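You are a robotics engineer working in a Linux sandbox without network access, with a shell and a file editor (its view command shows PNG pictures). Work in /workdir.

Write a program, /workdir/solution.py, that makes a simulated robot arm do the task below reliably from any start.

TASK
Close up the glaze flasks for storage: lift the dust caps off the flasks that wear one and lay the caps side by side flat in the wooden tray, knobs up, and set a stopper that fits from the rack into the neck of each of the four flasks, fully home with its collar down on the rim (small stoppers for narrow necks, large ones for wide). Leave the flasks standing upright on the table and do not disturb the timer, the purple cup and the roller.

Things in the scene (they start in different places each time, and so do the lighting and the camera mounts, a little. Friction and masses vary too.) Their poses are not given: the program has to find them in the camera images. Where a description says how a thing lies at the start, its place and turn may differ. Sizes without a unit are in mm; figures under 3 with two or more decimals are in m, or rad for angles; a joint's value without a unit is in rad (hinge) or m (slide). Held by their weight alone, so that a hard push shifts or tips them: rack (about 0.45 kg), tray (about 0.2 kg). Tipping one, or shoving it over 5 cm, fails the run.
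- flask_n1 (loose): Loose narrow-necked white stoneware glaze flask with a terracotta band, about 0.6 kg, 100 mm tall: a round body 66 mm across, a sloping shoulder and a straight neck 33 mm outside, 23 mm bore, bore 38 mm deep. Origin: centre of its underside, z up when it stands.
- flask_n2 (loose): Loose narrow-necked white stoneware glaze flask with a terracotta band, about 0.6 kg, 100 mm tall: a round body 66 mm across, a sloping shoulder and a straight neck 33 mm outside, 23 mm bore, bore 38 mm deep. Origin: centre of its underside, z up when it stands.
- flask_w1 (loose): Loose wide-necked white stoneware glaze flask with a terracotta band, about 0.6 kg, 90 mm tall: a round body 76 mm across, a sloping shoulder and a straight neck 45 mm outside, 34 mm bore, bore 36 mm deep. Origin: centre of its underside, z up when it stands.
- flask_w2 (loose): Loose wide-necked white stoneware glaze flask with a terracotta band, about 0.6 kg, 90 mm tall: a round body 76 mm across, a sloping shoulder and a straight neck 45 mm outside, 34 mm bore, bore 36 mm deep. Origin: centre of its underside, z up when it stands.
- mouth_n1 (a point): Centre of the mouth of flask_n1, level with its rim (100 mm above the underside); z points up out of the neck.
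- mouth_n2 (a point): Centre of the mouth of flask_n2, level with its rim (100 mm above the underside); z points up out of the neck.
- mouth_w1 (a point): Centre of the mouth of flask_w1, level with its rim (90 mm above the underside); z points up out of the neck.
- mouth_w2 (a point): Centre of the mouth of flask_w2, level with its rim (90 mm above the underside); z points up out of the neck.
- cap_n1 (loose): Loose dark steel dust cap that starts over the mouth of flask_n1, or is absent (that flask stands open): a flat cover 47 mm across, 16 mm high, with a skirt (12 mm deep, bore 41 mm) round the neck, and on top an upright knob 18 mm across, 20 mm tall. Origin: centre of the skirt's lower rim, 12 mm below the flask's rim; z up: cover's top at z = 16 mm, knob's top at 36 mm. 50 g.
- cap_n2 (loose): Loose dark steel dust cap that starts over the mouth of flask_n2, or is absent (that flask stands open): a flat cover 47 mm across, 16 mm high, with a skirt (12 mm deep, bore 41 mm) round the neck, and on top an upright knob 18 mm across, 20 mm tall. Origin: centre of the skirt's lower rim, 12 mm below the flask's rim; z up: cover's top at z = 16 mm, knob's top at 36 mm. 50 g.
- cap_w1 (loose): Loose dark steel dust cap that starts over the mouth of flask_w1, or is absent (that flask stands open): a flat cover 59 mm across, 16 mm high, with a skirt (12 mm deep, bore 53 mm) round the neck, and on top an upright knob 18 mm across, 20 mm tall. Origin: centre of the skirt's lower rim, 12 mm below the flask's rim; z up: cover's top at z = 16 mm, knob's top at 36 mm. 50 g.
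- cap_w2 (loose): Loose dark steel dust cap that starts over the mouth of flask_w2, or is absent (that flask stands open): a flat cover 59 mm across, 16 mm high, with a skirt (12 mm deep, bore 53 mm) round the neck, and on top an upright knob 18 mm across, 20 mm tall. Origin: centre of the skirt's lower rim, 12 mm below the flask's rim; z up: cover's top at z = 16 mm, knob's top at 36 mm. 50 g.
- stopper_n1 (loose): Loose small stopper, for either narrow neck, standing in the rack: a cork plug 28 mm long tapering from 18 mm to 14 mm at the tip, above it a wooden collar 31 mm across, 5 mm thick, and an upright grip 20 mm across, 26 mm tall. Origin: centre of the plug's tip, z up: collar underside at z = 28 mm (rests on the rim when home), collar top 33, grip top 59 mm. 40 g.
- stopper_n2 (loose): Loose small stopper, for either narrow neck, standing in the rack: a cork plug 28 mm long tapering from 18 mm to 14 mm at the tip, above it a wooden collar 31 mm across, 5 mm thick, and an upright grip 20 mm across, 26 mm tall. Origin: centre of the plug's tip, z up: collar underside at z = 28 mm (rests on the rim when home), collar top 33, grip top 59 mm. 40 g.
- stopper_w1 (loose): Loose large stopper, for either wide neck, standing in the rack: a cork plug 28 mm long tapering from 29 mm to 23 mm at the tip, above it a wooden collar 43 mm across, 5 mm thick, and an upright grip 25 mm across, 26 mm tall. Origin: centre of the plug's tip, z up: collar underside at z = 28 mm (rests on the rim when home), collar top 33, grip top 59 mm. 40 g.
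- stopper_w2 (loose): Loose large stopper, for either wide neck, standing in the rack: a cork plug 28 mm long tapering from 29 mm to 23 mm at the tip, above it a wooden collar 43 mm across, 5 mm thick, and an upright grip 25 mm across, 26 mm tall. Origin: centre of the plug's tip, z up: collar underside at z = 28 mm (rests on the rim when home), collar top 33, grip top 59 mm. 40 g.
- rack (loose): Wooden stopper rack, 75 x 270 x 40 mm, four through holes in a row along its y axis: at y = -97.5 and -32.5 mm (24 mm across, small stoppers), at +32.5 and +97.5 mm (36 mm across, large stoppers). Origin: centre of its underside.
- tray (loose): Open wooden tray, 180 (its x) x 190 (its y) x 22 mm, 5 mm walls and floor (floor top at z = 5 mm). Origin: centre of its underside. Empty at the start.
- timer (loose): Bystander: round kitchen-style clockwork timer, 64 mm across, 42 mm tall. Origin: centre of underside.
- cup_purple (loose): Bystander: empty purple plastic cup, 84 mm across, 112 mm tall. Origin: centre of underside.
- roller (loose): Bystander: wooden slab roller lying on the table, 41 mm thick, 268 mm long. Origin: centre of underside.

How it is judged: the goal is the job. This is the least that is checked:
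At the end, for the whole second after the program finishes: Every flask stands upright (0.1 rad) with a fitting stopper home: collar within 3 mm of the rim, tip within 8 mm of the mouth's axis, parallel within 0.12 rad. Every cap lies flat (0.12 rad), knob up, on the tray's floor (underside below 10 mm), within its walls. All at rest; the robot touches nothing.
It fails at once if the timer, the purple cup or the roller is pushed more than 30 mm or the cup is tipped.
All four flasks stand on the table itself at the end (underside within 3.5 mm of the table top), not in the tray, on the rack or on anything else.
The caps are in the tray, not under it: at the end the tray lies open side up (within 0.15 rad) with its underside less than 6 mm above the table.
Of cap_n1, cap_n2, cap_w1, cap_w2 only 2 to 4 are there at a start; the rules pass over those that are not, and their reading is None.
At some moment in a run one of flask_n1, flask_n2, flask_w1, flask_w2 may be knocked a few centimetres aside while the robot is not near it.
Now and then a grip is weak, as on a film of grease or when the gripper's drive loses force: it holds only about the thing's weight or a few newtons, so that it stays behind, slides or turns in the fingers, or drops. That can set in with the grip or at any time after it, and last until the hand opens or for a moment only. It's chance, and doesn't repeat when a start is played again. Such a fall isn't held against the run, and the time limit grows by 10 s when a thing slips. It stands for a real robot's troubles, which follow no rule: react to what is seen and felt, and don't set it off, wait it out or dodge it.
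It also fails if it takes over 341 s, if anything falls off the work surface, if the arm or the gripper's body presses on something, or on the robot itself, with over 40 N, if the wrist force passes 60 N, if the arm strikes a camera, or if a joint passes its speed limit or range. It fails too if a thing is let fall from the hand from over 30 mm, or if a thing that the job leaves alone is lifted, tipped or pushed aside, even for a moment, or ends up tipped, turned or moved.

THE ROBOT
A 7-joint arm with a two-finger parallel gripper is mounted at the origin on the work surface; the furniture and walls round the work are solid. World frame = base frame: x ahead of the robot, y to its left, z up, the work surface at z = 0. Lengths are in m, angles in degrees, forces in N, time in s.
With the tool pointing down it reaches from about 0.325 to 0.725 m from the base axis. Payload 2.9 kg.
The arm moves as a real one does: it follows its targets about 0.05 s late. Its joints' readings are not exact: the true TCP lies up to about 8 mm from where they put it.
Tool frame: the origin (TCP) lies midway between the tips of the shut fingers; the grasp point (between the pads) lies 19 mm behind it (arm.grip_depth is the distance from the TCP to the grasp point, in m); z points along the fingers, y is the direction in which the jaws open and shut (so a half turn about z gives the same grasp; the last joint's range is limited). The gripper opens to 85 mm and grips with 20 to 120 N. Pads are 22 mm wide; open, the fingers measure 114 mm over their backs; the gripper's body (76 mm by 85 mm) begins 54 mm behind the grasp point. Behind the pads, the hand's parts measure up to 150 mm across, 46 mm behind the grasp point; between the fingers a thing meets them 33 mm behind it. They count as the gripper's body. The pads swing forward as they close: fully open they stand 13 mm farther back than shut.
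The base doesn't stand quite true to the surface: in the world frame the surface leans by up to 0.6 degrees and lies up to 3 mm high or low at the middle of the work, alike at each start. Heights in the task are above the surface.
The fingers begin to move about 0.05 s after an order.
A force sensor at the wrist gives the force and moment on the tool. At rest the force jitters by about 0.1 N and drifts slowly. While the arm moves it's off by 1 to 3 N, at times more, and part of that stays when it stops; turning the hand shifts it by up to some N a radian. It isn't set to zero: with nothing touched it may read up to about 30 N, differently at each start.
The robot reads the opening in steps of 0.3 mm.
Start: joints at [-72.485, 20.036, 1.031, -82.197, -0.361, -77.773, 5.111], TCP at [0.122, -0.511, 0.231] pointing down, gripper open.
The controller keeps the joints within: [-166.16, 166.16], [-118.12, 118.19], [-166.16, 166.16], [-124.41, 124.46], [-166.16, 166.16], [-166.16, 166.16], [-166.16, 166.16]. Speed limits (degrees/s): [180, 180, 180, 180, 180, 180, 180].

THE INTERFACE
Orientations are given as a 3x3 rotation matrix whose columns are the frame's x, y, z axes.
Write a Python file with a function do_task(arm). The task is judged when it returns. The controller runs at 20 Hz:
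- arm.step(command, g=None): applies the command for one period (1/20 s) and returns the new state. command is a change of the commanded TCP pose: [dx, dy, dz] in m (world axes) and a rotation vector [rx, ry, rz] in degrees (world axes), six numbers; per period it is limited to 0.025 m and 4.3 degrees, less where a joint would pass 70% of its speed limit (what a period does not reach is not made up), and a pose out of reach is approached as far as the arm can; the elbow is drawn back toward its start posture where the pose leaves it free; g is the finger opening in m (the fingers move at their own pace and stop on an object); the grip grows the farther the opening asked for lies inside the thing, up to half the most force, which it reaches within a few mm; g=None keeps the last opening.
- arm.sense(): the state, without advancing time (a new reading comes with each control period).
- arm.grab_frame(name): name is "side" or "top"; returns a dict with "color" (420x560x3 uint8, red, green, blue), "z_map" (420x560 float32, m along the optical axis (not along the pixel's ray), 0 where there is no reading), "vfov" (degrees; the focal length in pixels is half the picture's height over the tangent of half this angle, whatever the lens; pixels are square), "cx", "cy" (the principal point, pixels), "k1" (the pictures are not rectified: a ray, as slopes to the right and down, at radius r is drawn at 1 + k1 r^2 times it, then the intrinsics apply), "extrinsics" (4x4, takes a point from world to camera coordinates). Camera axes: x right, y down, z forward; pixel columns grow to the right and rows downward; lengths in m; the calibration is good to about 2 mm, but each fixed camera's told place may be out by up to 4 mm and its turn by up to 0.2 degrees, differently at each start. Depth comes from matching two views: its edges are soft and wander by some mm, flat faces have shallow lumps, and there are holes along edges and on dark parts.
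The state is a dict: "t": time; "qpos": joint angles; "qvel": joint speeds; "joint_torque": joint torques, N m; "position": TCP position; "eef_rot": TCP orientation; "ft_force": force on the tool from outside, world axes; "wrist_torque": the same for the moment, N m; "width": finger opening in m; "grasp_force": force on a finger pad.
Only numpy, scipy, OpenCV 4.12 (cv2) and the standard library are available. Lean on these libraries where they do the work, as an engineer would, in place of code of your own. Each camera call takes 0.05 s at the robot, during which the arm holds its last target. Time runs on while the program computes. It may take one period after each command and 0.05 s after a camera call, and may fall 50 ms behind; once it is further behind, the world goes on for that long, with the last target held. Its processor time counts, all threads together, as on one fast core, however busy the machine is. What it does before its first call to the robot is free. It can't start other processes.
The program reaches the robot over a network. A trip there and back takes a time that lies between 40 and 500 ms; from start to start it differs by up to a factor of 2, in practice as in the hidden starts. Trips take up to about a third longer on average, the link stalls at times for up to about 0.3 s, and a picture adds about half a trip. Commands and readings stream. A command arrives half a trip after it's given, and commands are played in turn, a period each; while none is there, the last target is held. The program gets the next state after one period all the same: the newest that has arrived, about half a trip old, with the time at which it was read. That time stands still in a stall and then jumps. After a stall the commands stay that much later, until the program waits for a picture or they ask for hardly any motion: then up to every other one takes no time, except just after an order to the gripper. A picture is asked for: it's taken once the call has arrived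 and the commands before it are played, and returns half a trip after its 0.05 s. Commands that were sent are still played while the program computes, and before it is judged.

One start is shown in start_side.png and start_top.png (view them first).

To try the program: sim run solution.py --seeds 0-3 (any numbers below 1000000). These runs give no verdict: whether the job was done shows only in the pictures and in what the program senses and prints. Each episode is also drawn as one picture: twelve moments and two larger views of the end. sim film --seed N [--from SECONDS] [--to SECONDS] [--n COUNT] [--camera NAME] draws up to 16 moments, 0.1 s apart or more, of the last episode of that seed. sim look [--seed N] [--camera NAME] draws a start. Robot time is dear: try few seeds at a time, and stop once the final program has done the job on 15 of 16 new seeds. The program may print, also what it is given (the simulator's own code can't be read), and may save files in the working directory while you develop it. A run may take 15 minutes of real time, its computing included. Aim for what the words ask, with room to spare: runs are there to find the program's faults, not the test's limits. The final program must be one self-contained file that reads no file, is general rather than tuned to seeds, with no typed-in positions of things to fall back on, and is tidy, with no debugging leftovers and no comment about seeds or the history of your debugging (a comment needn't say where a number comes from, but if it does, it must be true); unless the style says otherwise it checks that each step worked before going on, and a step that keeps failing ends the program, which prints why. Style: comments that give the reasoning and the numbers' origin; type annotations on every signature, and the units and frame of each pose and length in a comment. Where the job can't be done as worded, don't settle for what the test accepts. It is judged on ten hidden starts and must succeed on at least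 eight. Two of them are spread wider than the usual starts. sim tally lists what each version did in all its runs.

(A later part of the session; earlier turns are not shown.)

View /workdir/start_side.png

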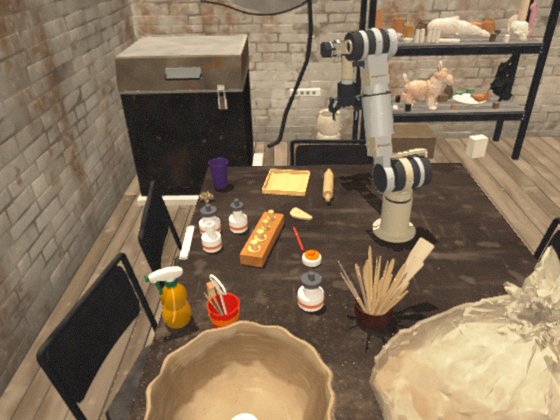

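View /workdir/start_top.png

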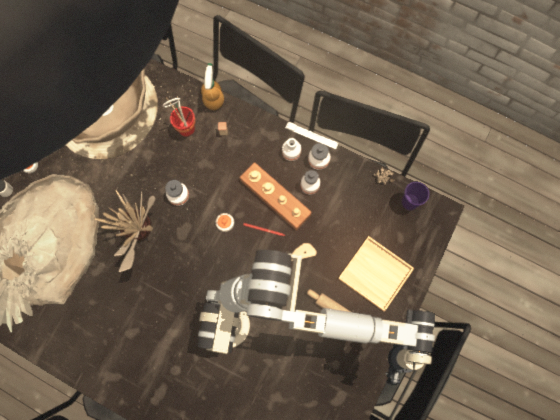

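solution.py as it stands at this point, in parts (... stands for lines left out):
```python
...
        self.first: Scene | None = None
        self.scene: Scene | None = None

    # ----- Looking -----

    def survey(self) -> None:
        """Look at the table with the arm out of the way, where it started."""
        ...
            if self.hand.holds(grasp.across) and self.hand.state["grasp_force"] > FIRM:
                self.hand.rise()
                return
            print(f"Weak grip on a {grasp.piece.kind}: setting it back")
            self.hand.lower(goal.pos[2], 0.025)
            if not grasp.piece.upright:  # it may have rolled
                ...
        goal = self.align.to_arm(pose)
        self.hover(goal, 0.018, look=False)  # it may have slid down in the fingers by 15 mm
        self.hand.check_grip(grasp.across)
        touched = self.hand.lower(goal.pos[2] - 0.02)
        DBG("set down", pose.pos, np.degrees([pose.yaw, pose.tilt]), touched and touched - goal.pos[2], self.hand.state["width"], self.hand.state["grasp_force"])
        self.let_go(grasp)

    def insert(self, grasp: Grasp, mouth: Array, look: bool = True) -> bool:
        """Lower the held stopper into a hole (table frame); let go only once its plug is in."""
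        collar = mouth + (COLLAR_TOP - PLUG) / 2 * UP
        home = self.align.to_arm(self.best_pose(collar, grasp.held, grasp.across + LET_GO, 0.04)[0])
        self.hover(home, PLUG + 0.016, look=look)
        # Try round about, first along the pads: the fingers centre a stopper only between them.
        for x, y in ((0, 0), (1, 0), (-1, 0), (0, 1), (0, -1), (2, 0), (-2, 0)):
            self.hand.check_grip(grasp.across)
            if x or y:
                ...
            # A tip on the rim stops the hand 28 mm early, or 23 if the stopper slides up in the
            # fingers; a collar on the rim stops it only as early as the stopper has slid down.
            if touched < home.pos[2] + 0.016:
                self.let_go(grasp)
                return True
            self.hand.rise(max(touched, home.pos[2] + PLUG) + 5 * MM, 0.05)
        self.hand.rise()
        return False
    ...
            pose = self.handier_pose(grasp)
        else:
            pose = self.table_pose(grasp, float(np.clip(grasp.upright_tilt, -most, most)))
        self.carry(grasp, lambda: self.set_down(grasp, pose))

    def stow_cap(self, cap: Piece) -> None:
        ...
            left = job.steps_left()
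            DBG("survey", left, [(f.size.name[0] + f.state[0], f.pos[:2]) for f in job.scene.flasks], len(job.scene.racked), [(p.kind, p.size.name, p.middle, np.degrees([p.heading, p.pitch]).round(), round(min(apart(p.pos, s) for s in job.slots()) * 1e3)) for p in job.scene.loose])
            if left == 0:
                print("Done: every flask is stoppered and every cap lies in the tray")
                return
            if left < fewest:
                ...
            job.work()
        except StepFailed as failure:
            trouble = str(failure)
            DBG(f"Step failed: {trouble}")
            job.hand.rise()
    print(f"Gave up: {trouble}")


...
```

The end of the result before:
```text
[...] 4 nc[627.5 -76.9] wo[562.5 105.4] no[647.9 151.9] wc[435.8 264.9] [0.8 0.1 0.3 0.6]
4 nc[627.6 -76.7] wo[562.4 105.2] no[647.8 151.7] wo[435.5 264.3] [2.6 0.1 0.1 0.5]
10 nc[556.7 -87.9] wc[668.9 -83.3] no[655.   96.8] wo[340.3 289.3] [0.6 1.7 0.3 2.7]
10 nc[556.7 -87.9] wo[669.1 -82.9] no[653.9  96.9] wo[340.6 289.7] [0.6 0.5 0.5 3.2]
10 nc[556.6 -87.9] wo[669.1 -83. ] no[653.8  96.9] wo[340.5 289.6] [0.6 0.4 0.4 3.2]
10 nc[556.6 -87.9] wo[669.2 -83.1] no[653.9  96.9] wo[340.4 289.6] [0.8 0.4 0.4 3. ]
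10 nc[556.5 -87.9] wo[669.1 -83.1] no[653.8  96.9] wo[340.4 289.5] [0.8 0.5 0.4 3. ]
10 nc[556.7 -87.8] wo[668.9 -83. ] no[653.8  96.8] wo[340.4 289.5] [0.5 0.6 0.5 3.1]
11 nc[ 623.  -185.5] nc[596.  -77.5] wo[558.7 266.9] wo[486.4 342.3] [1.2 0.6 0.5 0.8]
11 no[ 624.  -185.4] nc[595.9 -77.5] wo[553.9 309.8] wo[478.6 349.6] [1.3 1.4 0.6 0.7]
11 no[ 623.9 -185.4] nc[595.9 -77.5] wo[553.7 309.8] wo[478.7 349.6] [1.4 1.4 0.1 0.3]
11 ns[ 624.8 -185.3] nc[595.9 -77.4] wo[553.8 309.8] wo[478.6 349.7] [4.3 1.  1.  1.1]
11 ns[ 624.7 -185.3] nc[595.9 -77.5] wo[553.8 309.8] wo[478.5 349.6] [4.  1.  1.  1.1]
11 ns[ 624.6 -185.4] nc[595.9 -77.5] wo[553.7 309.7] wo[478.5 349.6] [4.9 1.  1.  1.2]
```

```bash
cd /workdir; cp solution.py dbg_version.py; python3 - <<'E'
import re
s=open('solution.py').read()
s=s[:s.index('\n\ndef DBG(')]
s=s.replace('DBG(f"Step failed: {trouble}")','job.report(f"step failed: {trouble}")')
s=re.sub(r'\n *DBG\("survey".*','\n            job.report(f"survey: {left} caps and stoppers still to place")',s)
s=re.sub(r'\n *DBG2?\(.*','',s)
s=s.replace('print(f"Weak grip on a {grasp.piece.kind}: setting it back")','self.report(f"weak grip on a {grasp.piece.kind}: setting it back")')
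s=s.replace('print("Done: every','job.report("done: every').replace('print(f"Gave up:','job.report(f"gave up:')
s=s.replace('''    # ----- Looking -----
''','''    def report(self, text: str) -> None:
        """Print a line of the run's account."""
        print(f"{self.hand.state['t']:5.1f} s  {text}")

    # ----- Looking -----
''')
s=s.replace('''                self.let_go(grasp)
                return True''','''                self.let_go(grasp)
                self.report(f"stopper in on try {attempt}, its collar met the rim "
                            f"{(touched - home.pos[2]) / MM:+.1f} mm from the expected height")
                return True''')
s=s.replace("        for x, y in ((0, 0), (1, 0), (-1, 0), (0, 1), (0, -1), (2, 0), (-2, 0)):","        pattern = ((0, 0), (1, 0), (-1, 0), (0, 1), (0, -1), (2, 0), (-2, 0))\n        for attempt, (x, y) in enumerate(pattern, 1):")
s=s.replace('''        self.carry(grasp, lambda: self.set_down(grasp, pose))''','''        self.report(f"picking up a fallen {piece.kind}")
        self.carry(grasp, lambda: self.set_down(grasp, pose))''')
s=s.replace('''        touched = self.hand.lower(goal.pos[2] - 0.02)
''','''        if self.hand.lower(goal.pos[2] - 0.02) is None:
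            raise StepFailed(f"a {grasp.piece.kind} being set down touches nothing")
''')
open('solution.py','w').write(s)
E
sed -n '345,1300p' solution.py | head -560
```

```bash
cd /workdir; sed -n '905,1400p' solution.py; awk 'length>100{print FILENAME": "FNR}' solution.py
```

```text
        np.maximum.at(drawn, (row, col), points[:, 2])
        # The depth's edges are soft and wander by a pixel or two, and it has shallow lumps.
        drawn = cv2.GaussianBlur(drawn, (0, 0), 1.7)[1:-1, 1:-1]
        seen = cv2.getRectSubPix(self.height, (n + 4, n + 4), tuple(corner + n // 2))
        gaps = (sliding_window_view(seen, (n, n)) - drawn).reshape(-1, n * n)
        gaps -= np.clip(np.median(gaps, 1, keepdims=True), -4 * MM, 4 * MM)
        return float(np.minimum(gaps ** 2, 0.01 ** 2).mean(1).min())  # capped, for neighbours


def peaks(points: Array, blur: float, least: float) -> Array:
    """Table-frame spots (z = 0) where the points crowd: at least `least` of them within blur."""
    edges = [np.r_[axis, axis[-1] + CELL] - CELL / 2 for axis in (MAP_X, MAP_Y)]
    count = np.histogram2d(points[:, 0], points[:, 1], edges)[0]
    sigma = blur / CELL
    count = cv2.GaussianBlur(count, (0, 0), sigma) * 2 * np.pi * sigma ** 2
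    return MAP[(count == ndimage.maximum_filter(count, int(4 * sigma))) & (count > least)]


def fit_flask(view: View, size: Size, spot: Array, rack: Box) -> tuple[float, Flask] | None:
    """Fit a flask of a size near spot (table frame); its misfit and itself, if it looks like one."""
    bright = view.bright
    beside = view.box_faces(rack, RACK)  # drawn too, lest its bright top pass for a shoulder
    for state, top in (("open", [(size.rim, size.bore / 2, size.rim, size.bore / 2)]),
                       ("capped", size.cap(size.rim - SKIRT / MM)),
                       ("stoppered", size.stopper(size.rim - PLUG / MM)[1:])):
        profile = size.flask() + top
        xy, misfit, colors = view.fit(lambda q: beside + view.turned_faces(profile, np.r_[q, 0]),
                                      spot[:2], (MM, MM), spot + 0.06 * UP, 0.052)
        flask = Flask(size, np.r_[xy, 0], state)
        shoulder, (red, _, blue) = colors[len(beside) + 7], colors[-1]
        # The depth shows an open mouth over 10 mm below the rim and a closed one over 10 mm above
        # it.  A stopper's top is yellowish, a cap grey.
        closed = view.top_at(flask.mouth) > flask.mouth[2]
        looks = "open" if not closed else "stoppered" if red > max(bright, blue + 22) else "capped"
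        if looks == state and shoulder.min() > 0.9 * bright:
            return misfit, flask
    return None


def find_flasks(view: View, rack: Box) -> list[Flask]:
    """The four flasks: things of a neck's height over a white shoulder."""
    white = (view.color.min(2) > view.bright) & (np.ptp(view.color, axis=2) < 45)
    shoulders = view.points[white & (view.height > 0.03) & (view.height < 0.08)]
    found = []
    for spot in peaks(view.points[(view.height > 0.055) & (view.height < 0.135)], 18 * MM, 60):
        if (apart(shoulders, spot) < 0.04).sum() < 30 or rack.inset(spot, RACK) > 0:
            continue
        # The points lie on the side that faces the camera; their middle is some 9 mm off the axis.
        spot[:2] += 9 * MM * (spot - view.eye)[:2] / apart(spot, view.eye)
        if fits := [fit for size in SIZES if (fit := fit_flask(view, size, spot, rack))]:
            found.append(min(fits, key=lambda fit: fit[0]))
    flasks = [flask for _, flask in sorted(found, key=lambda fit: fit[0])[:4]]
    if [sum(f.size is size for f in flasks) for size in SIZES] != [2, 2]:
        raise StepFailed("two narrow and two wide flasks are not to be seen standing")
    return flasks


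def find_box(view: View, mask: Array, size: Array) -> tuple[Box, float]:
    """The rectangle that best covers the mask, and how well (1 is perfect)."""
    # The picture is flattened at the height of the box's top; every second cell is enough here.
    grid = MAP[::2, ::2]
    flat = view.sample(mask, grid + size[2] * UP)
    half = int(np.hypot(*size[:2]) / 4 / CELL) + 4
    offsets = np.dstack([*(np.indices((2 * half + 1,) * 2) - half) * 2 * CELL,
                         np.zeros((2 * half + 1,) * 2)])
    best = (-np.inf, grid[0, 0], 0.0)
    for yaw in np.radians(np.arange(0, 180, 4)):
        beyond = (abs(offsets @ turn(yaw)) - size / 2)[..., :2].max(-1)
        within, border = beyond < 0, (beyond > 0) & (beyond < 0.015)
        score = cv2.filter2D(flat, -1, within / within.sum() - border / border.sum())
        if score.max() > best[0]:
            best = (float(score.max()), grid.reshape(-1, 3)[score.argmax()], yaw)
    score, pos, yaw = best
    pose = view.fit(lambda q: view.box_faces(Box(np.r_[q[:2], 0], q[2]), size), np.r_[pos[:2], yaw],
                    (MM, MM, 0.01), pos + size[2] * UP, np.hypot(*size[:2]) / 2 + 0.01)[0]
    return Box(np.r_[pose[:2], 0], pose[2]), score


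def find_rack_and_tray(view: View) -> tuple[Box, Box]:
    """Both are bright wood; the rack is the orange, higher one."""
    wood = view.color[..., 0] > view.bright
    orange = view.color[..., 0] - view.color[..., 2] > 40
    rack, rack_score = find_box(view, wood & orange & (abs(view.height - 0.05) < 0.03), RACK)
    tray, tray_score = find_box(view, wood & (abs(view.height - 0.008) < 0.022), TRAY)
    if min(rack_score, tray_score) < 0.45:  # both score over 0.8 when in full view
        raise StepFailed("the rack or the tray is not to be seen")
    return rack, tray


def find_racked(view: View, rack: Box) -> tuple[list[Piece], float]:
    """The stoppers that stand in the rack, and their misfit if the rack is this way round."""
    stoppers, total = [], 0.0
    for y, size in RACK_HOLES:
        seat = rack.at(0, y, RACK[2] - PLUG)
        xy, misfit, colors = view.fit(
            lambda q: view.turned_faces(size.stopper()[1:], np.r_[q, seat[2]]), seat[:2], (MM, MM),
            seat + 0.043 * UP, 0.028)
        pos = np.r_[xy, seat[2]]
        total += misfit
        raised = view.top_at(pos + COLLAR_TOP * UP) > RACK[2] + 10 * MM
        if raised and colors[-1, 2] > colors[0, 2] + 25 and apart(pos, seat) < 7 * MM:
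            # Shadows shift the fit about as far as a stopper may stand off its hole's centre.
            stoppers.append(Piece("stopper", size, (pos + seat) / 2))
    return stoppers, total


def find_cap_on(view: View, flask: Flask) -> Piece:
    """The cap on a flask; one that slipped from the fingers may have landed off centre."""
    seat = flask.mouth - SKIRT * UP
    below = view.turned_faces(flask.size.flask(), flask.pos)
    xy = view.fit(lambda q: below + view.turned_faces(flask.size.cap(), np.r_[q, seat[2]]),
                  seat[:2], (MM, MM), flask.mouth, 0.045)[0]
    return Piece("cap", flask.size, np.r_[xy, seat[2]])


def fit_loose(scene: Scene, first: Scene, like: Piece, spot: Array) -> list[tuple[float, Piece]]:
    """The resting poses in which a piece could explain the pictures at spot, with their misfits."""
    top, side, floor = scene.top, scene.side, float(scene.floor(spot))
    middle = spot + (floor + 0.018) * UP

    def fit(pitch: float, heading: float) -> tuple[float, Piece, float]:
        """Fit the place, and the heading unless on end; returns misfit, pose, heights' misfit."""
        def lay(q: Array) -> Piece:
            """The piece for the parameters x, y and perhaps heading."""
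            return like.laid(q[0], q[1], q[2] if len(q) > 2 else heading, pitch, floor)

        guess = np.r_[spot[:2], heading][:2 if abs(pitch) > 1.5 else 3]
        q, misfit, _ = top.fit(lambda u: top.piece_faces(lay(u)), guess,
                               (MM, MM, 0.05)[:len(guess)], middle, 0.042, first.top)
        piece = lay(q)
        # The outline from above tells place and heading; the heights and the side view tell the
        # pitch.  The side camera is out by its own few mm, so it gets a place of its own.
        heights = top.height_misfit(piece, floor, middle)
        misfit *= heights * side.fit(lambda xy: side.piece_faces(lay(np.r_[xy, q[2:]])), q[:2],
                                     (MM, MM), middle, 0.042, first.side)[1]
        if piece.kind == "stopper" and abs(pitch) < 1.5:
            # A large stopper has nearly the same outline either way round, but cork is darker.
            plug, grip = top.sample(top.color[..., 1], piece.pos + np.array(
                [[[PLUG / 2], [(COLLAR_TOP + STOPPER_TOP) / 2]]]) * piece.axis)[0]
            misfit *= 1 if plug < grip else 2
        return misfit, piece, heights

    fits = []
    for pitch in sorted(like.rests(), reverse=True):
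        if abs(pitch) > 1.5:
            fits.append(fit(pitch, 0.0))
        else:
            heading = min(np.radians(np.arange(0, 360, 30)), key=lambda h: top.height_misfit(
                like.laid(spot[0], spot[1], h, pitch, floor), floor, middle))
            turns = (0, np.pi) if like.kind == "stopper" else (0, -0.6, 0.6)
            fits += [fit(pitch, heading + by) for by in turns]
        if fits[0][2] < (4.7 * MM) ** 2:  # upright, to within the depth's noise: look no further
            break
    return [(misfit, piece) for misfit, piece, heights in fits if heights < (7.5 * MM) ** 2]


@dataclass
class Scene:
    """What a survey saw; the steps keep it up to date until the next one."""
    top: View
    side: View
    flasks: list[Flask]
    rack: Box
    tray: Box
    racked: list[Piece]  # stoppers in the rack's holes
    obstacles: Array  # points, table frame
    loose: list[Piece] = field(default_factory=list)  # caps off their flasks, fallen stoppers

    def floor(self, p: Array) -> Array:
        """The height of what a thing would lie on at table-frame points."""
        return np.select([self.rack.inset(p, RACK) > 0, self.tray.inset(p, TRAY) > 0],
                         [RACK[2], TRAY_FLOOR], 0.0)

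    def count(self, kind: str, size: Size) -> int:
        """How many caps or stoppers of a size are accounted for."""
        state = "capped" if kind == "cap" else "stoppered"
        return (sum(f.size is size and f.state == state for f in self.flasks)
                + sum(p.size is size and p.kind == kind for p in self.racked + self.loose))


def read_scene(top: View, side: View, first: Scene | None) -> Scene:
    """Find everything in one pair of views; first is the scene at the start, if this isn't."""
    rack, tray = find_rack_and_tray(top)
    flasks = find_flasks(top, rack)
    ways = (rack, Box(rack.pos, rack.yaw + np.pi))
    if first is None:  # the collars' sizes tell the rack's ends apart
        rack = min(ways, key=lambda way: find_racked(top, way)[1])
    else:
        rack = max(ways, key=lambda way: np.cos(way.yaw - first.rack.yaw))
    scene = Scene(top, side, flasks, rack, tray, find_racked(top, rack)[0],
                  find_obstacles(top, flasks))
    if first is not None:
        find_loose(scene, first)
    elif len(scene.racked) != len(RACK_HOLES):
        raise StepFailed("four stoppers are not to be seen in the rack")
    return scene


def find_loose(scene: Scene, first: Scene) -> None:
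    """Add the missing caps and stoppers to the scene: they are what has risen since the start."""
    view = scene.top
    floor = scene.floor(view.points)
    before = np.where(floor > 0, floor, first.top.height)
    for flask in first.flasks:
        before[apart(first.top.points, flask.pos) < 0.045] = 0
    risen = cv2.GaussianBlur(view.height - before, (0, 0), 1) > 8 * MM
    risen &= (view.height - floor > 8 * MM) & (view.height < 0.1)
    risen &= ~robot_pixels(view) & ~robot_pixels(first.top)
    risen &= before - floor < 0.025  # whatever stood there at the start is no fallen piece
    for flask in scene.flasks:
        risen &= apart(view.points, flask.pos) > flask.size.body / 2 * MM + 4 * MM
    for stopper in scene.racked:
        risen &= apart(view.points, stopper.pos) > 0.024
    # The depth flickers along the edges of tall things; their colour does not.
    changed = abs(view.color - first.top.color).max(2) > 10
    wooden = view.color[..., 0] > 1.2 * view.color[..., 2] + 10  # wood and cork, not grey steel
    pale = view.color[..., 0] > 0.8 * view.bright
    fits = []
    for kind, looks in (("stopper", wooden & pale), ("cap", ~wooden)):
        seen = ndimage.binary_closing(changed & looks)
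        for spot in peaks(view.points[ndimage.binary_opening(risen & seen)], 12 * MM, 20):
            # The outline in colour centres the guess better than the heights do.
            outline = view.points[seen & (apart(view.points, spot) < 0.036)]
            spot = np.r_[outline[:, :2].mean(0), 0]
            for size in SIZES:
                if scene.count(kind, size) < first.count(kind, size):
                    fits += fit_loose(scene, first, Piece(kind, size, spot), spot)
    for _, piece in sorted(fits, key=lambda fit: fit[0]):
        if (scene.count(piece.kind, piece.size) < first.count(piece.kind, piece.size)
                and all(apart(piece.middle, other.middle) > 0.025 for other in scene.loose)):
            scene.loose.append(piece)


def robot_pixels(view: View) -> Array:
    """Where the robot is seen, with the band round it in which the depth is smeared."""
    return ndimage.binary_dilation(view.height > 0.3, iterations=4)


def find_obstacles(view: View, flasks: list[Flask]) -> Array:
    """Points (table frame) on whatever stands on the table."""
    points = [view.points[~robot_pixels(view) & (cv2.medianBlur(view.height, 3) > 0.015)]]
    # Depth also rounds off small tops: add each flask's cap and stopper, whichever it has.
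    angles = np.linspace(0, 2 * np.pi, 16, endpoint=False)
    ring = np.c_[np.cos(angles), np.sin(angles), 0 * angles]
    for f in flasks:
        points.append(f.mouth + (COVER_TOP - SKIRT) * UP + f.size.cover / 2 * MM * ring)
        points.append(f.mouth + (STOPPER_TOP - PLUG) * UP + f.size.grip / 2 * MM * ring)
    tops = np.vstack(points)
    # What is seen from above is taken as solid down to the table.
    return np.vstack([tops] + [tops[tops[:, 2] > 0.05] * (1, 1, part) for part in (0.4, 0.7)])


# ---------------------------------------------------------------------------------------------
# Moving and feeling
# ---------------------------------------------------------------------------------------------

PERIOD = 0.05
DOWN = np.diag([1.0, -1.0, -1.0])  # the tool pointing down, its x along the base's x
TRAVEL_Z = 0.2  # a held stopper's tip (39 mm below the TCP) clears a stoppered flask (131 mm)
TURN_SPEED = np.radians(78)  # rad/s; a step allows 86 degrees/s
# The arm gives about 3 N/mm and runs on for some 0.3 s after a touch, so this speed makes about
# 15 N.  TOUCH lies above the force sensor's error in motion (1 to 3 N).
FEEL_SPEED, TOUCH = 0.013, 4.0


@dataclass(frozen=True)
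class Pose:
    """A TCP pose: position, yaw of the tool's x about the vertical, tilt about the jaws' axis."""
    pos: Array
    yaw: float
    tilt: float = 0.0

    @property
    def rot(self) -> Array:
        """The tool's axes as columns."""
        return Rotation.from_euler("ZY", [self.yaw, self.tilt]).as_matrix() @ DOWN

    def at(self, pos: Array) -> Pose:
        """The same orientation at another position."""
        return Pose(pos, self.yaw, self.tilt)


def bearing(p: Array) -> float:
    """The direction of a point from the base's axis."""
    return float(np.arctan2(p[1], p[0]))


class Hand:
    """The arm's motions and senses.  All poses are in the arm frame."""

    def __init__(self, arm: Any) -> None:
        self.arm = arm
        self.state = arm.sense()
        # Commands are changes of the target, so the target is tracked here.
        self.rot = self.state["eef_rot"]
        self.pose = Pose(self.state["position"], bearing(self.rot[:, 0]))
        self.start = self.pose

    def step(self, pose: Pose | None = None, opening: float | None = None) -> dict[str, Any]:
        """Command a pose (None: hold) for one period; returns the newest state."""
        change = np.zeros(6)
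        if pose is not None:
            twist = Rotation.from_matrix(pose.rot @ self.rot.T).as_rotvec(degrees=True)
            change = np.r_[pose.pos - self.pose.pos, twist]
            self.pose, self.rot = pose, pose.rot
        self.state = self.arm.step(change, opening)
        return self.state

    def hold(self, seconds: float) -> list[dict[str, Any]]:
        """Stand still for a time on the robot's clock, which outlasts a stall of the link."""
        until, states = self.state["t"] + seconds - PERIOD / 2, []
        while self.state["t"] < until:
            states.append(self.step())
        return states

    def move(self, goal: Pose, speed: float = 0.3, opening: float | None = None) -> None:
        """Move smoothly, at a peak speed in m/s, in polar coordinates to stay clear of the base."""
        ends = np.array([[np.hypot(*p.pos[:2]), bearing(p.pos), p.pos[2], p.yaw, p.tilt]
                         for p in (self.pose, goal)])
        gap = ends[1] - ends[0]
        length = np.linalg.norm(gap[:3] * (1, ends[:, 0].max(), 1))
        # The cubic ease peaks at 1.5 times its mean speed and accelerates by 6 length / time^2,
        # held here to 1 m/s^2.
        seconds = max(1.5 * length / speed, 1.5 * np.hypot(*gap[3:]) / TURN_SPEED,
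                      np.sqrt(6 * length))
        for u in np.linspace(0, 1, int(seconds / PERIOD) + 2)[1:]:
            r, angle, z, yaw, tilt = ends[0] + gap * u * u * (3 - 2 * u)
            self.step(Pose(np.array([r * np.cos(angle), r * np.sin(angle), z]), yaw, tilt), opening)

    def rise(self, z: float = TRAVEL_Z, speed: float = 0.2) -> None:
        """Go straight up to z."""
        if self.pose.pos[2] < z:
            self.move(self.pose.at(np.r_[self.pose.pos[:2], z]), speed)

    def travel(self, goal: Pose, opening: float | None = None) -> None:
        """Go up and across to above the goal, upright on the way, where the reach is known."""
        self.rise()
        above = np.r_[goal.pos[:2], TRAVEL_Z]
        if self.pose.tilt:
            self.move(Pose(self.pose.pos, self.pose.yaw))
        self.move(Pose(above, goal.yaw), 0.36, opening)
        if goal.tilt:
            self.move(goal.at(above))

    def rest(self) -> None:
        """Wait until the arm has stopped: it creeps for up to a second after a move."""
        self.hold(0.15)
        for _ in range(10):
            before = self.state["position"]
            self.hold(0.2)
            if np.linalg.norm(self.state["position"] - before) < 0.25 * MM:
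                break

    def settle(self) -> None:
        """Bring the arm to rest on its target, making up for motion the controller dropped."""
        goal = self.pose
        for _ in range(4):
            self.rest()
            twist = Rotation.from_matrix(goal.rot @ self.state["eef_rot"].T).magnitude()
            if np.linalg.norm(goal.pos - self.state["position"]) < 0.7 * MM and twist < 0.005:
                return
            self.pose, self.rot = goal.at(self.state["position"]), self.state["eef_rot"]
            self.move(goal, 0.1)
        if np.linalg.norm(goal.pos - self.state["position"]) > 0.01:
            raise StepFailed("the arm does not reach its target")

    def lower(self, z: float, speed: float = FEEL_SPEED) -> float | None:
        """Go straight down to z unless something is touched; returns the TCP's z at the touch."""
        zero = np.mean([s["ft_force"][2] for s in self.hold(0.1)])
        deadline = self.state["t"] + 4 + 3 * abs(self.pose.pos[2] - z) / speed
        waits = 0
        while waits < 6:  # the readings lag, so a touch may be told after the last command
            if self.state["t"] > deadline:
                raise StepFailed("the arm does not follow downward")
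            # Never lead the readings by more than 0.35 s of travel, even if the link stalls.
            next_z = max(z, self.pose.pos[2] - speed * PERIOD,
                         min(self.pose.pos[2], self.state["position"][2] - 0.35 * speed - MM))
            waits += next_z == z
            state = self.step(self.pose.at(np.r_[self.pose.pos[:2], next_z]))
            if state["ft_force"][2] - zero > TOUCH:
                # The controller presses ever harder while its target lies beyond the contact.
                touched = float(state["position"][2])
                self.step(self.pose.at(np.r_[self.pose.pos[:2], touched + MM]))
                self.hold(0.25)
                return touched
        return None

    def set_fingers(self, opening: float) -> None:
        """Order an opening and wait until the fingers have stopped."""
        self.step(opening=opening)
        self.hold(0.35)
        for _ in range(12):
            before = self.state["width"]
            self.hold(0.1)
            if abs(self.state["width"] - before) < 0.5 * MM:
                break

    def grip(self, across: float) -> None:
        """Close on a thing of a known width, far enough inside it for the full force."""
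        self.set_fingers(across - 9 * MM)

    def holds(self, across: float) -> bool:
        """Whether a thing of this width is between the pads, which give by up to 3 mm."""
        return -6 * MM < self.state["width"] - across < 3 * MM

    def check_grip(self, across: float) -> None:
        """Fail unless a thing of this width is still between the pads."""
        if not self.holds(across):
            raise StepFailed("the thing has slipped out of the fingers")

    def feel(self, across: float, opening: float, speed: float) -> float:
        """Close at speed (m/s) round a standing cylinder until a pad meets it, then open again.

        Returns its centre's distance from the TCP along the tool's y.  A flask gives way at about
        2 N, so only the fingers move: at rest the force sensor is good to 0.1 N.
        """
        jaws = self.pose.rot[:, 1]
        zero = np.mean([s["ft_force"] @ jaws for s in self.hold(0.25)])
        order = opening
        while self.state["grasp_force"] < 0.4:  # N; a sliding cap takes less
            if order < across - 8 * MM:
                raise StepFailed("the fingers find no flask")
            order = max(order - speed * PERIOD, min(order, self.state["width"] - 0.35 * speed))
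            self.step(opening=order)
        width = self.state["width"]
        pushes = [self.state["ft_force"] @ jaws]
        pushes += [self.step(opening=opening)["ft_force"] @ jaws for _ in range(3)]
        self.hold(0.3)
        return float(np.sign(np.mean(pushes) - zero) * max(width - across, 0) / 2)


def pad_setback(opening: float) -> float:
    """How far the fingertips stand behind the TCP: they swing back by 13 mm at 85 mm."""
    return 0.013 * (opening / 0.085) ** 2.5


def in_reach(pose: Pose) -> bool:
    """Whether the elbow allows a pose and the way down to it.

    From a fit to the joint readings: the shoulder is 0.228 m high, the wrist 0.313 m behind the
    TCP, and their distance 0.38 m with the elbow at its limit and 0.81 m with it straight.
    """
    wrists = np.array([pose.pos, np.r_[pose.pos[:2], TRAVEL_Z]]) - 0.313 * pose.rot[:, 2]
    spans = np.linalg.norm(wrists - 0.228 * UP, axis=1)
    return bool(spans.min() > 0.40 and spans.max() < 0.79)


def clearance(obstacles: Array, pose: Pose, opening: float) -> float:
    """The gap between the hand at a pose and the nearest obstacle, both in one frame."""
    local = (obstacles - pose.pos) @ pose.rot
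    x, y, behind = abs(local[:, 0]), abs(local[:, 1]), -local[:, 2]
    # Blocks that reach back from a distance behind the TCP, with their half widths in x and y:
    # fingertips, finger links, knuckles, body (from the task's figures) and the wrist (a guess).
    blocks = ((0, 0.011, opening / 2 + 0.015), (0.03, 0.02, opening / 2 + 0.028),
              (0.052, 0.02, 0.075), (0.073, 0.038, 0.043), (0.15, 0.05, 0.05), (0.24, 0.1, 0.1))
    return min(np.max([start - behind, x - half_x, y - half_y], 0).min(initial=1.0)
               for start, half_x, half_y in blocks)


class Alignment:
    """What to add to a table-frame point to get the arm frame, as learnt by touch.

    The horizontal part is a Gaussian process with three terms: the camera's error shifts the
    whole picture (6 mm), the joint readings' error turns with the arm's bearing (5 mm), and a
    small rest (1.5 mm) changes over some 0.3 m.  The first two sizes follow the task's figures.
    """

    def __init__(self) -> None:
        self.plane: Array | None = None  # the table top in the arm frame: z = a x + b y + c
        self.levelled = False  # whether that plane's height has been felt yet
        # Places and shifts are x + iy, so that a turn is a product.
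        self.spots: list[complex] = []
        self.shifts: list[complex] = []
        self.errors: list[float] = []

    def add(self, seen: Array, felt: Array, error: float) -> None:
        """Record that a thing seen at a table-frame point was felt at an arm-frame point."""
        self.spots.append(complex(*seen[:2]))
        self.shifts.append(complex(*(felt - seen)[:2]))
        self.errors.append(error)

    def predict(self, p: Array) -> tuple[Array, float]:
        """The horizontal shift at a table-frame point, and its standard deviation on each axis."""
        spots = np.array([complex(*p[:2]), *self.spots])
        ways = spots / abs(spots)
        cov = ((6 * MM) ** 2 + (5 * MM) ** 2 * np.outer(ways, ways.conj())
               + (1.5 * MM) ** 2 * np.exp(-(abs(spots[:, None] - spots) / 0.3) ** 2 / 2))
        weights = cov[0, 1:] @ np.linalg.inv(cov[1:, 1:] + np.diag(np.square(self.errors)))
        shift, variance = weights @ self.shifts, cov[0, 0] - weights @ cov[1:, 0]
        return np.array([shift.real, shift.imag]), float(np.sqrt(variance.real))

    def to_arm(self, pose: Pose) -> Pose:
        """A table-frame pose in the arm frame."""
        p = pose.pos
        return pose.at(p + np.r_[self.predict(p)[0], self.plane @ (p[0], p[1], 1)])


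# ---------------------------------------------------------------------------------------------
# The job
# ---------------------------------------------------------------------------------------------

TIP_GAP = 5 * MM  # fingertips stay this far above a cover or collar: the heights are good to 3 mm
JAW_ROOM = 26 * MM  # the fingers come down this much wider than the thing to be taken
LET_GO = 16 * MM  # and open by this much to leave it
ROOMY = 0.02  # more clearance than this is no reason to turn the hand further
SLOT = 0.04  # caps go this far off the tray's centre lines: wide ones 21 mm apart, 15 from a wall
FIRM = 35.0  # N on a pad; a sound grip shows about 60
# The hand's greatest tilt as it sets a piece down.  A cap is held low, where the fingertips would
# meet the table; a stopper is held high enough that only the wrist sets a limit.
MOST_TILT = {"cap": np.radians(50), "stopper": np.radians(72)}


@dataclass
class Grasp:
    """A way to hold a piece."""
    piece: Piece  # as it lies before it is taken
    pose: Pose  # the TCP's as it takes it, table frame
    across: float  # the piece's width between the pads
    approach: float  # from this far above the pose the fingers could meet the piece
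    upright_tilt: float = 0.0  # the hand's tilt at which the piece is upright; infinite if none

    @property
    def held(self) -> Array:
        """The piece's middle in the tool frame."""
        return (self.piece.middle - self.pose.pos) @ self.pose.rot


class Job:
    """The steps of the task."""

    def __init__(self, arm: Any) -> None:
        self.arm, self.hand, self.align = arm, Hand(arm), Alignment()
        self.first: Scene | None = None
        self.scene: Scene | None = None

    def report(self, text: str) -> None:
        """Print a line of the run's account."""
        print(f"{self.hand.state['t']:5.1f} s  {text}")

    # ----- Looking -----

    def survey(self) -> None:
        """Look at the table with the arm out of the way, where it started."""
        start = self.hand.start
        if self.scene and apart(self.hand.pose.pos, start.pos) < 0.01:
            self.hand.hold(2.0)  # a second look: by then the elbow has swung back out of the view
        elif self.scene:
            self.hand.travel(start)
        # The side view goes first: a flask knocked between the two then shows as moved later.
        side = View([self.arm.grab_frame("side")], self.first and self.first.side.plane)
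        top = View([self.arm.grab_frame("top") for _ in range(3)],
                   self.first and self.first.top.plane)
        self.scene = read_scene(top, side, self.first)
        self.first = self.first or copy.copy(self.scene)
        self.hand.step()

    def check_flasks(self) -> None:
        """Fail if a flask has left its place.  The side camera sees in under the raised hand."""
        depth, side = self.arm.grab_frame("side")["z_map"], self.scene.side
        farther = depth - side.depth
```

```text
        hidden = ndimage.binary_dilation((farther < -0.08) & (depth > 0), iterations=3)
        low = (side.height > 0.01) & (side.height < 0.06) & (depth > 0) & ~hidden
        for flask in self.scene.flasks:
            body = apart(side.points[low], flask.pos) < flask.size.body / 2 * MM + 8 * MM
            changed = abs(farther[low][body]) > 0.014  # frames differ by about 6 mm anyway
            if changed.sum() > max(0.35 * len(changed), 25):
                raise StepFailed("a flask has moved")

    # ----- Choosing poses (table frame) -----

    def obstacles_round(self, pos: Array, own: float) -> Array:
        """The obstacles near pos, less the thing being handled, which lies within own of it."""
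        gaps = apart(self.scene.obstacles, pos)
        return self.scene.obstacles[(gaps > own) & (gaps < 0.3)]

    def best_pose(self, pos: Array, held: Array, opening: float, own: float, tilt: float = 0.0,
                  sweep: float = 0.0) -> tuple[Pose, float]:
        """The roomiest pose that puts the tool-frame point held at pos, and its clearance.

        own: as in obstacles_round.  sweep: a turn that the hand will make there, whose middle
        is the pose's yaw.  A tilted pose out of reach has a clearance of -1.
        """
        points = self.obstacles_round(pos, own)
        wrist = self.hand.pose.yaw - bearing(self.hand.pose.pos)
        options = []
        for angle in np.radians(np.arange(-90, 91, 15)):  # well inside the last joint's range
            pose = Pose(pos, bearing(pos) + angle, tilt)
            pose = pose.at(pos - pose.rot @ held)
            room = -1.0 if tilt and not in_reach(pose) else min(
                clearance(points, Pose(pose.pos, pose.yaw + part, tilt), opening)
                for part in np.unique(np.linspace(-sweep / 2, sweep / 2, 5)))
            options.append((min(room, ROOMY) - 0.002 * abs(angle - wrist), pose, room))
        return max(options, key=lambda option: option[0])[1:]

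    def upright_grasp(self, piece: Piece) -> Grasp:
        """Take a knob or grip from straight above."""
        foot, radius, top, _ = np.array(piece.profile[-1]) * MM
        own = 0.04 if piece.kind == "cap" else 0.03
        pose = self.best_pose(piece.pos, (foot + TIP_GAP) * UP, 2 * radius + JAW_ROOM, own)[0]
        return Grasp(piece, pose, 2 * radius, top - foot + 2 * MM)

    def fallen_grasp(self, piece: Piece) -> Grasp | None:
        """Take a fallen piece across its axis, leaning over its top end so as to right it later.

        A stopper that lies alongside something is taken end to end, only to be moved away.
        """
        stopper = piece.kind == "stopper"
        lying_stopper = stopper and abs(piece.pitch) < 1
        reach = STOPPER_TOP / 2 if stopper else piece.size.cover / 2 * MM
        points = self.obstacles_round(piece.middle, reach + 0.01)  # its own depth is smeared
        floor = float(self.scene.floor(piece.middle))
        options = []
        for end_to_end, lean in product((False, True)[:1 + lying_stopper],
                                        np.radians(np.arange(-45, 46, 7.5))):
            yaw = piece.heading + end_to_end * np.pi / 2
            yaw = bearing(piece.pos) + (yaw - bearing(piece.pos) + np.pi / 2) % np.pi - np.pi / 2
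            pose = Pose(piece.middle, yaw, lean * np.copysign(1, np.cos(piece.heading - yaw)))
            left = np.pi / 2 - piece.pitch - lean  # the tilt the other way that makes it upright
            # The pads (22 mm wide) reach 8 mm past its axis, or as far as the floor lets them.
            centre, bite = piece.middle, 8 * MM
            if end_to_end:
                across, left = STOPPER_TOP, np.inf
            elif lying_stopper:  # by the grip, with a pad's corner 3 mm off the collar
                across = piece.size.grip * MM
                centre = piece.pos + piece.axis * (COLLAR_TOP + 3 * MM + 0.011 * np.sin(left)
                                                   + bite * max(np.cos(left), 0))
            else:
                across = (piece.size.collar if stopper else piece.size.cover) * MM
            bite = min(bite, (centre[2] - floor - 0.011 * abs(np.sin(lean)) - MM) / np.cos(lean))
            pose = pose.at(centre + (bite + pad_setback(across)) * pose.rot[:, 2])
            room = clearance(points, pose, across + LET_GO)
            if in_reach(pose) and room > 0:
                # Best is a grasp that rights it in one go, with the least tilt at either end.
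                one_go = left <= MOST_TILT[piece.kind]
                tilts = max(left, lean) if one_go or not lying_stopper else abs(lean)
                grasp = Grasp(piece, pose, across, 0.035, pose.tilt - np.copysign(
                    left + lean, np.cos(piece.heading - yaw)))
                options.append((one_go, not end_to_end, min(room, 0.006) - 0.01 * tilts, grasp))
        return max(options, key=lambda option: option[:3])[3] if options else None

    def slots(self) -> list[Array]:
        """The four places for caps on the tray's floor."""
        return [self.scene.tray.at(x, y, TRAY_FLOOR) for x in (-SLOT, SLOT) for y in (-SLOT, SLOT)]

    def clear_of_others(self, cap: Piece, pos: Array) -> bool:
        """Whether a cap at pos would be clear of all other loose pieces."""
        return all(apart(pos, other.middle) > (cap.size.cover + other.size.cover) / 2 * MM
                   for other in self.scene.loose if other is not cap)

    def stowed(self, piece: Piece) -> bool:
        """Whether it is a cap that lies knob up in a slot, clear of the walls and its fellows."""
        return (piece.kind == "cap" and piece.upright and self.clear_of_others(piece, piece.pos)
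                and min(apart(piece.pos, slot) for slot in self.slots()) < 0.014)

    def rest_pose(self, grasp: Grasp, spot: Array, tilt: float) -> tuple[Pose, float]:
        """The pose, at a given tilt, that rests the held piece on a spot; and its clearance."""
        pitch = (grasp.piece.pitch if tilt == grasp.pose.tilt
                 else np.pi / 2 - abs(tilt - grasp.upright_tilt))
        middle = grasp.piece.laid(spot[0], spot[1], 0.0, pitch, spot[2]).middle
        return self.best_pose(middle, grasp.held, grasp.across + LET_GO, 0.03, tilt)

    def empty_spots(self) -> list[tuple[Array, float]]:
        """The emptiest patches of table at mid reach, best first, each with its free radius."""
        view = self.scene.top
        taken = (abs(view.height) > 0.015) | (view.color.max(2) > view.bright)
        ends = [bearing(thing.pos) for thing in (self.scene.tray, *self.scene.flasks)]
        spots = np.array([turn(angle) @ (r, 0, 0) for r in np.arange(0.44, 0.63, 0.03)
                          for angle in np.arange(min(ends), max(ends) + 0.3, 0.06)])
        radii = spatial.KDTree(view.points[taken][:, :2]).query(spots[:, :2])[0]
        return [(spots[i], radii[i]) for i in np.argsort(-radii)[:12]]

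    def table_pose(self, grasp: Grasp, tilt: float) -> Pose:
        """A pose, at a given tilt, that rests the held piece on an empty patch of the table."""
        options = [(*self.rest_pose(grasp, spot, tilt), free) for spot, free in self.empty_spots()]
        pose, room, _ = max(options, key=lambda option: min(option[1], ROOMY) + 0.3 * option[2])
        if room < 0:
            raise StepFailed(f"no room on the table to set a {grasp.piece.kind} down")
        return pose

    def handier_pose(self, grasp: Grasp) -> Pose:
        """A pose that lays the held stopper down where the hand can right it in one go."""
        piece = grasp.piece
        for (spot, _), angle in product(self.empty_spots(), np.radians([90, -90, 45, -45, 0])):
            pose = Pose(spot, bearing(spot) + angle, grasp.pose.tilt)
            moved = piece.laid(spot[0], spot[1], piece.heading + pose.yaw - grasp.pose.yaw,
                               piece.pitch, 0.0)
            pose = pose.at(moved.middle - pose.rot @ grasp.held)
            room = clearance(self.obstacles_round(spot, 0.0), pose, grasp.across + LET_GO)
            if in_reach(pose) and room > 5 * MM and (later := self.fallen_grasp(moved)):
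                # With a margin, as the stopper rolls a little when it is let go.
                if abs(later.upright_tilt) < MOST_TILT["stopper"] - 0.1:
                    return pose
        raise StepFailed("no room on the table to right a stopper")

    # ----- Aligning camera and arm -----

    def hover(self, goal: Pose, height: float, opening: float | None = None,
              look: bool = True) -> None:
        """Come to rest at a height above an arm-frame pose; look: only if no flask has moved."""
        self.hand.travel(goal, opening)
        if look:
            self.check_flasks()
        if np.linalg.norm(self.hand.hold(0.15)[-1]["position"] - self.hand.pose.pos) > 0.012:
            self.hand.settle()
        self.hand.move(goal.at(goal.pos + height * UP), 0.2)
        self.hand.settle()

    def feel_height(self) -> None:
        """Learn the table's height in the arm frame by touching the tray's floor."""
        self.align.plane = self.scene.top.plane.copy()
        floor = self.scene.tray.at(0, 0, TRAY_FLOOR)
        goal = self.align.to_arm(self.best_pose(floor, np.zeros(3), 0.0, 0.0)[0])
        self.hover(goal, 0.022, 0.0, look=False)  # arm and camera may each be out by 8 mm
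        touched = self.hand.lower(goal.pos[2] - 0.022)
        if touched is None:
            raise StepFailed("the fingers do not find the tray's floor")
        self.align.plane[2] += touched - goal.pos[2]
        self.align.levelled = True

    def feel_flask(self, flask: Flask) -> bool:
        """Measure a flask's place from two directions at right angles; False if it is hemmed in."""
        capped = flask.state == "capped"
        across = (flask.size.cover if capped else flask.size.neck) * MM
        doubt = self.align.predict(flask.pos)[1]
        opening = min(across + 2 * (5 * MM + 2 * doubt), 0.085)
        depth = 0.012 + pad_setback(opening) * 0.7  # the pads come forward as they close
        middle, room = self.best_pose(flask.mouth, -depth * UP, opening,
                                      flask.size.body / 2 * MM + 5 * MM, sweep=np.pi / 2)
        if room < doubt:
            return False
        now = self.hand.pose.yaw - bearing(self.hand.pose.pos) + bearing(flask.pos)
        yaws = sorted(middle.yaw + np.array([-1, 1]) * np.pi / 4, key=lambda y: abs(y - now))
        goal = self.align.to_arm(Pose(middle.pos, yaws[0]))
        self.hover(goal, depth + 0.012, opening)
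        if self.hand.lower(goal.pos[2], 0.025) is not None:
            raise StepFailed("a finger landed on a flask")
        centre = goal.pos
        for yaw in yaws:
            self.hand.move(Pose(centre, yaw), 0.05)
            self.hand.rest()
            off = self.hand.feel(across, opening, 0.012 if doubt > 4 * MM else 0.008)
            if capped and abs(off) > MM:  # the cap slid until its skirt met the neck
                off += np.sign(off) * SKIRT_PLAY
            jaws = self.hand.pose.rot[:, 1]
            centre = centre + jaws * ((self.hand.state["position"] - centre) @ jaws + off)
        self.align.add(flask.pos, centre, 3 * MM if capped else 0.7 * MM)
        return True

    # ----- Handling pieces -----

    def take(self, grasp: Grasp) -> None:
        """Grip a piece and lift it to travelling height."""
        opening = min(grasp.across + (JAW_ROOM if grasp.piece.upright else LET_GO), 0.085)
        goal = self.align.to_arm(grasp.pose)
        self.hover(goal, grasp.approach, opening)
        for _ in range(3):
            # An early touch is the cover of a cap that lies askew, unless it is very early.
            touched = self.hand.lower(goal.pos[2], 0.025)
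            if touched is not None and touched > goal.pos[2] + 0.012:
                raise StepFailed(f"a finger landed on a {grasp.piece.kind}")
            self.hand.grip(grasp.across)
            width = self.hand.state["width"]
            if not grasp.piece.upright and width > grasp.across:
                grasp.across = width  # caught askew or by the collar, which will do to move it
            if not self.hand.holds(grasp.across):
                break
            # Lift it slowly at first, while it would still fall back into its seat.
            self.hand.rise(self.hand.pose.pos[2] + 0.01, 0.04)
            self.hand.hold(0.2)
            if self.hand.holds(grasp.across) and self.hand.state["grasp_force"] > FIRM:
                self.hand.rise()
                return
            self.report(f"weak grip on a {grasp.piece.kind}: setting it back")
            self.hand.lower(goal.pos[2], 0.025)
            if not grasp.piece.upright:  # it may have rolled
                break
            self.hand.set_fingers(opening)
        self.hand.set_fingers(opening)
        raise StepFailed(f"no firm grip on a {grasp.piece.kind}")

    def let_go(self, grasp: Grasp) -> None:
        """Open the fingers and draw them clear."""
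        self.hand.set_fingers(min(grasp.across + LET_GO, 0.085))
        self.hand.rise()

    def set_down(self, grasp: Grasp, pose: Pose) -> None:
        """Lower the held piece to about a pose (table frame) until it touches, and leave it."""
        goal = self.align.to_arm(pose)
        self.hover(goal, 0.018, look=False)  # it may have slid down in the fingers by 15 mm
        self.hand.check_grip(grasp.across)
        if self.hand.lower(goal.pos[2] - 0.02) is None:
            raise StepFailed(f"a {grasp.piece.kind} being set down touches nothing")
        self.let_go(grasp)

    def insert(self, grasp: Grasp, mouth: Array, look: bool = True) -> bool:
        """Lower the held stopper into a hole (table frame); let go only once its plug is in."""
        collar = mouth + (COLLAR_TOP - PLUG) / 2 * UP
        home = self.align.to_arm(self.best_pose(collar, grasp.held, grasp.across + LET_GO, 0.04)[0])
        self.hover(home, PLUG + 0.016, look=look)
        # Try round about, first along the pads: the fingers centre a stopper only between them.
        pattern = ((0, 0), (1, 0), (-1, 0), (0, 1), (0, -1), (2, 0), (-2, 0))
        for attempt, (x, y) in enumerate(pattern, 1):
            self.hand.check_grip(grasp.across)
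            if x or y:
                aside = home.pos + turn(home.yaw) @ (x, y, 0) * 4.5 * MM
                self.hand.move(home.at(np.r_[aside[:2], self.hand.pose.pos[2]]), 0.05)
                self.hand.rest()
            touched = self.hand.lower(home.pos[2] - 0.012)
            self.hand.check_grip(grasp.across)
            if touched is None:
                break
            # A tip on the rim stops the hand 28 mm early, or 23 if the stopper slides up in the
            # fingers; a collar on the rim stops it only as early as the stopper has slid down.
            if touched < home.pos[2] + 0.016:
                self.let_go(grasp)
                self.report(f"stopper in on try {attempt}, its collar met the rim "
                            f"{(touched - home.pos[2]) / MM:+.1f} mm from the expected height")
                return True
            self.hand.rise(max(touched, home.pos[2] + PLUG) + 5 * MM, 0.05)
        self.hand.rise()
        return False

    def carry(self, grasp: Grasp, deliver: Callable[[], None]) -> None:
        """Take a piece and deliver it; if that fails, set it down safely rather than keep it."""
        self.take(grasp)
        try:
            self.hand.check_grip(grasp.across)
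            deliver()
        except StepFailed:
            if self.hand.holds(grasp.across):
                from_rack = any(grasp.piece is stopper for stopper in self.scene.racked)
                if not (from_rack and self.insert(grasp, grasp.piece.pos + PLUG * UP, look=False)):
                    self.set_down(grasp, self.table_pose(grasp, grasp.pose.tilt))
            raise

    def right(self, piece: Piece) -> None:
        """Turn a fallen piece upright and stand it on the table, to be taken from above later.

        A cap falls onto its skirt from any pitch over 30 degrees, and one that is upside down
        takes two goes.  A stopper stands on its tip only if it is upright; where the hand cannot
        lean far enough over it for that, it is first moved to where it can.
        """
        grasp = self.fallen_grasp(piece)
        if grasp is None:
            raise StepFailed(f"a fallen {piece.kind} lies where the hand cannot get at it")
        most = MOST_TILT[piece.kind]
        if piece.kind == "stopper" and piece.pitch > -1 and abs(grasp.upright_tilt) > most:
            pose = self.handier_pose(grasp)
        else:
            pose = self.table_pose(grasp, float(np.clip(grasp.upright_tilt, -most, most)))
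        self.report(f"picking up a fallen {piece.kind}")
        self.carry(grasp, lambda: self.set_down(grasp, pose))

    def stow_cap(self, cap: Piece) -> None:
        """Take an upright cap to the roomiest free slot of the tray."""
        grasp = self.upright_grasp(cap)
        free = [slot for slot in self.slots() if self.clear_of_others(cap, slot)]
        if not free:
            raise StepFailed("the tray has no room for another cap")
        slot = max(free, key=lambda spot: self.rest_pose(grasp, spot, 0.0)[1])
        self.carry(grasp, lambda: self.set_down(grasp, self.rest_pose(grasp, slot, 0.0)[0]))
        others = [piece for piece in self.scene.loose if piece is not cap]
        self.scene.loose = others + [Piece("cap", cap.size, slot)]

    def close_flask(self, flask: Flask, stopper: Piece) -> None:
        """Set an upright stopper into a flask's neck."""
        def deliver() -> None:
            """Insert it."""
            if not self.insert(grasp, flask.mouth):
                raise StepFailed("a stopper does not go into its neck")

        grasp = self.upright_grasp(stopper)
        self.carry(grasp, deliver)

    # ----- The order of work -----

    def steps_left(self) -> int:
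        """How many caps and stoppers the last survey showed to be out of their places."""
        caps = sum(self.first.count("cap", size) for size in SIZES)
        return (caps - sum(self.stowed(piece) for piece in self.scene.loose)
                + sum(flask.state != "stoppered" for flask in self.scene.flasks))

    def work(self) -> None:
        """Do as much as can be done on the strength of the last survey."""
        scene = self.scene
        flasks = sorted(scene.flasks, key=lambda f: bearing(f.pos))
        if not self.align.levelled:
            self.feel_height()
        if not self.align.spots:  # an open neck tells the most, a narrow cap leaves more room
            order = sorted(flasks, key=lambda f: (f.state != "open", f.size.cover))
            if not any(self.feel_flask(flask) for flask in order):
                raise StepFailed("no flask stands free enough to be felt")

        # Caps first.  Those astray in the tray go before the rest, as they block slots.
        caps = [p for p in scene.loose if p.kind == "cap" and not self.stowed(p)]
        caps.sort(key=lambda cap: apart(cap.pos, scene.tray.pos))
        caps += [find_cap_on(scene.top, f) for f in flasks if f.state == "capped"]
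        for cap in caps:
            if not cap.upright:
                return self.right(cap)
            self.stow_cap(cap)
        if caps:
            return  # lifting a cap can shift its flask by a millimetre: survey before the stoppers

        bare = [f for f in flasks if f.state == "open"]
        for flask in sorted(bare, key=lambda f: -self.align.predict(f.pos)[1]):
            if self.align.predict(flask.pos)[1] > 1.4 * MM:  # a third of a small plug's play
                self.feel_flask(flask)
        strays = [p for p in scene.loose if p.kind == "stopper"]
        for stray in strays:
            if not stray.upright:
                return self.right(stray)
        stoppers = scene.racked + strays
        for flask in reversed(bare):
            fitting = [s for s in stoppers if s.size is flask.size]
            if not fitting:
                raise StepFailed(f"no stopper for a {flask.size.name} neck is to be seen")
            nearest = min(fitting, key=lambda s: apart(s.pos, flask.pos))
            self.close_flask(flask, nearest)
            stoppers = [s for s in stoppers if s is not nearest]
        if not bare:
            raise StepFailed("a cap is not to be seen")


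def do_task(arm: Any) -> None:
    """Survey and work in rounds until the job is seen to be done, or the rounds bring nothing."""
    cv2.setNumThreads(1)  # all threads' time counts, so more of them gain nothing
    job = Job(arm)
    fewest, vain_rounds, trouble = np.inf, 0, "the steps bring no progress"
    while vain_rounds < 5:
        vain_rounds += 1
        try:
            job.survey()
            left = job.steps_left()
            job.report(f"survey: {left} caps and stoppers still to place")
            if left == 0:
                job.report("done: every flask is stoppered and every cap lies in the tray")
                return
            if left < fewest:
                fewest, vain_rounds = left, 0
            job.work()
        except StepFailed as failure:
            trouble = str(failure)
            job.report(f"step failed: {trouble}")
            job.hand.rise()
    job.report(f"gave up: {trouble}")
solution.py: 133
solution.py: 331
solution.py: 364
```

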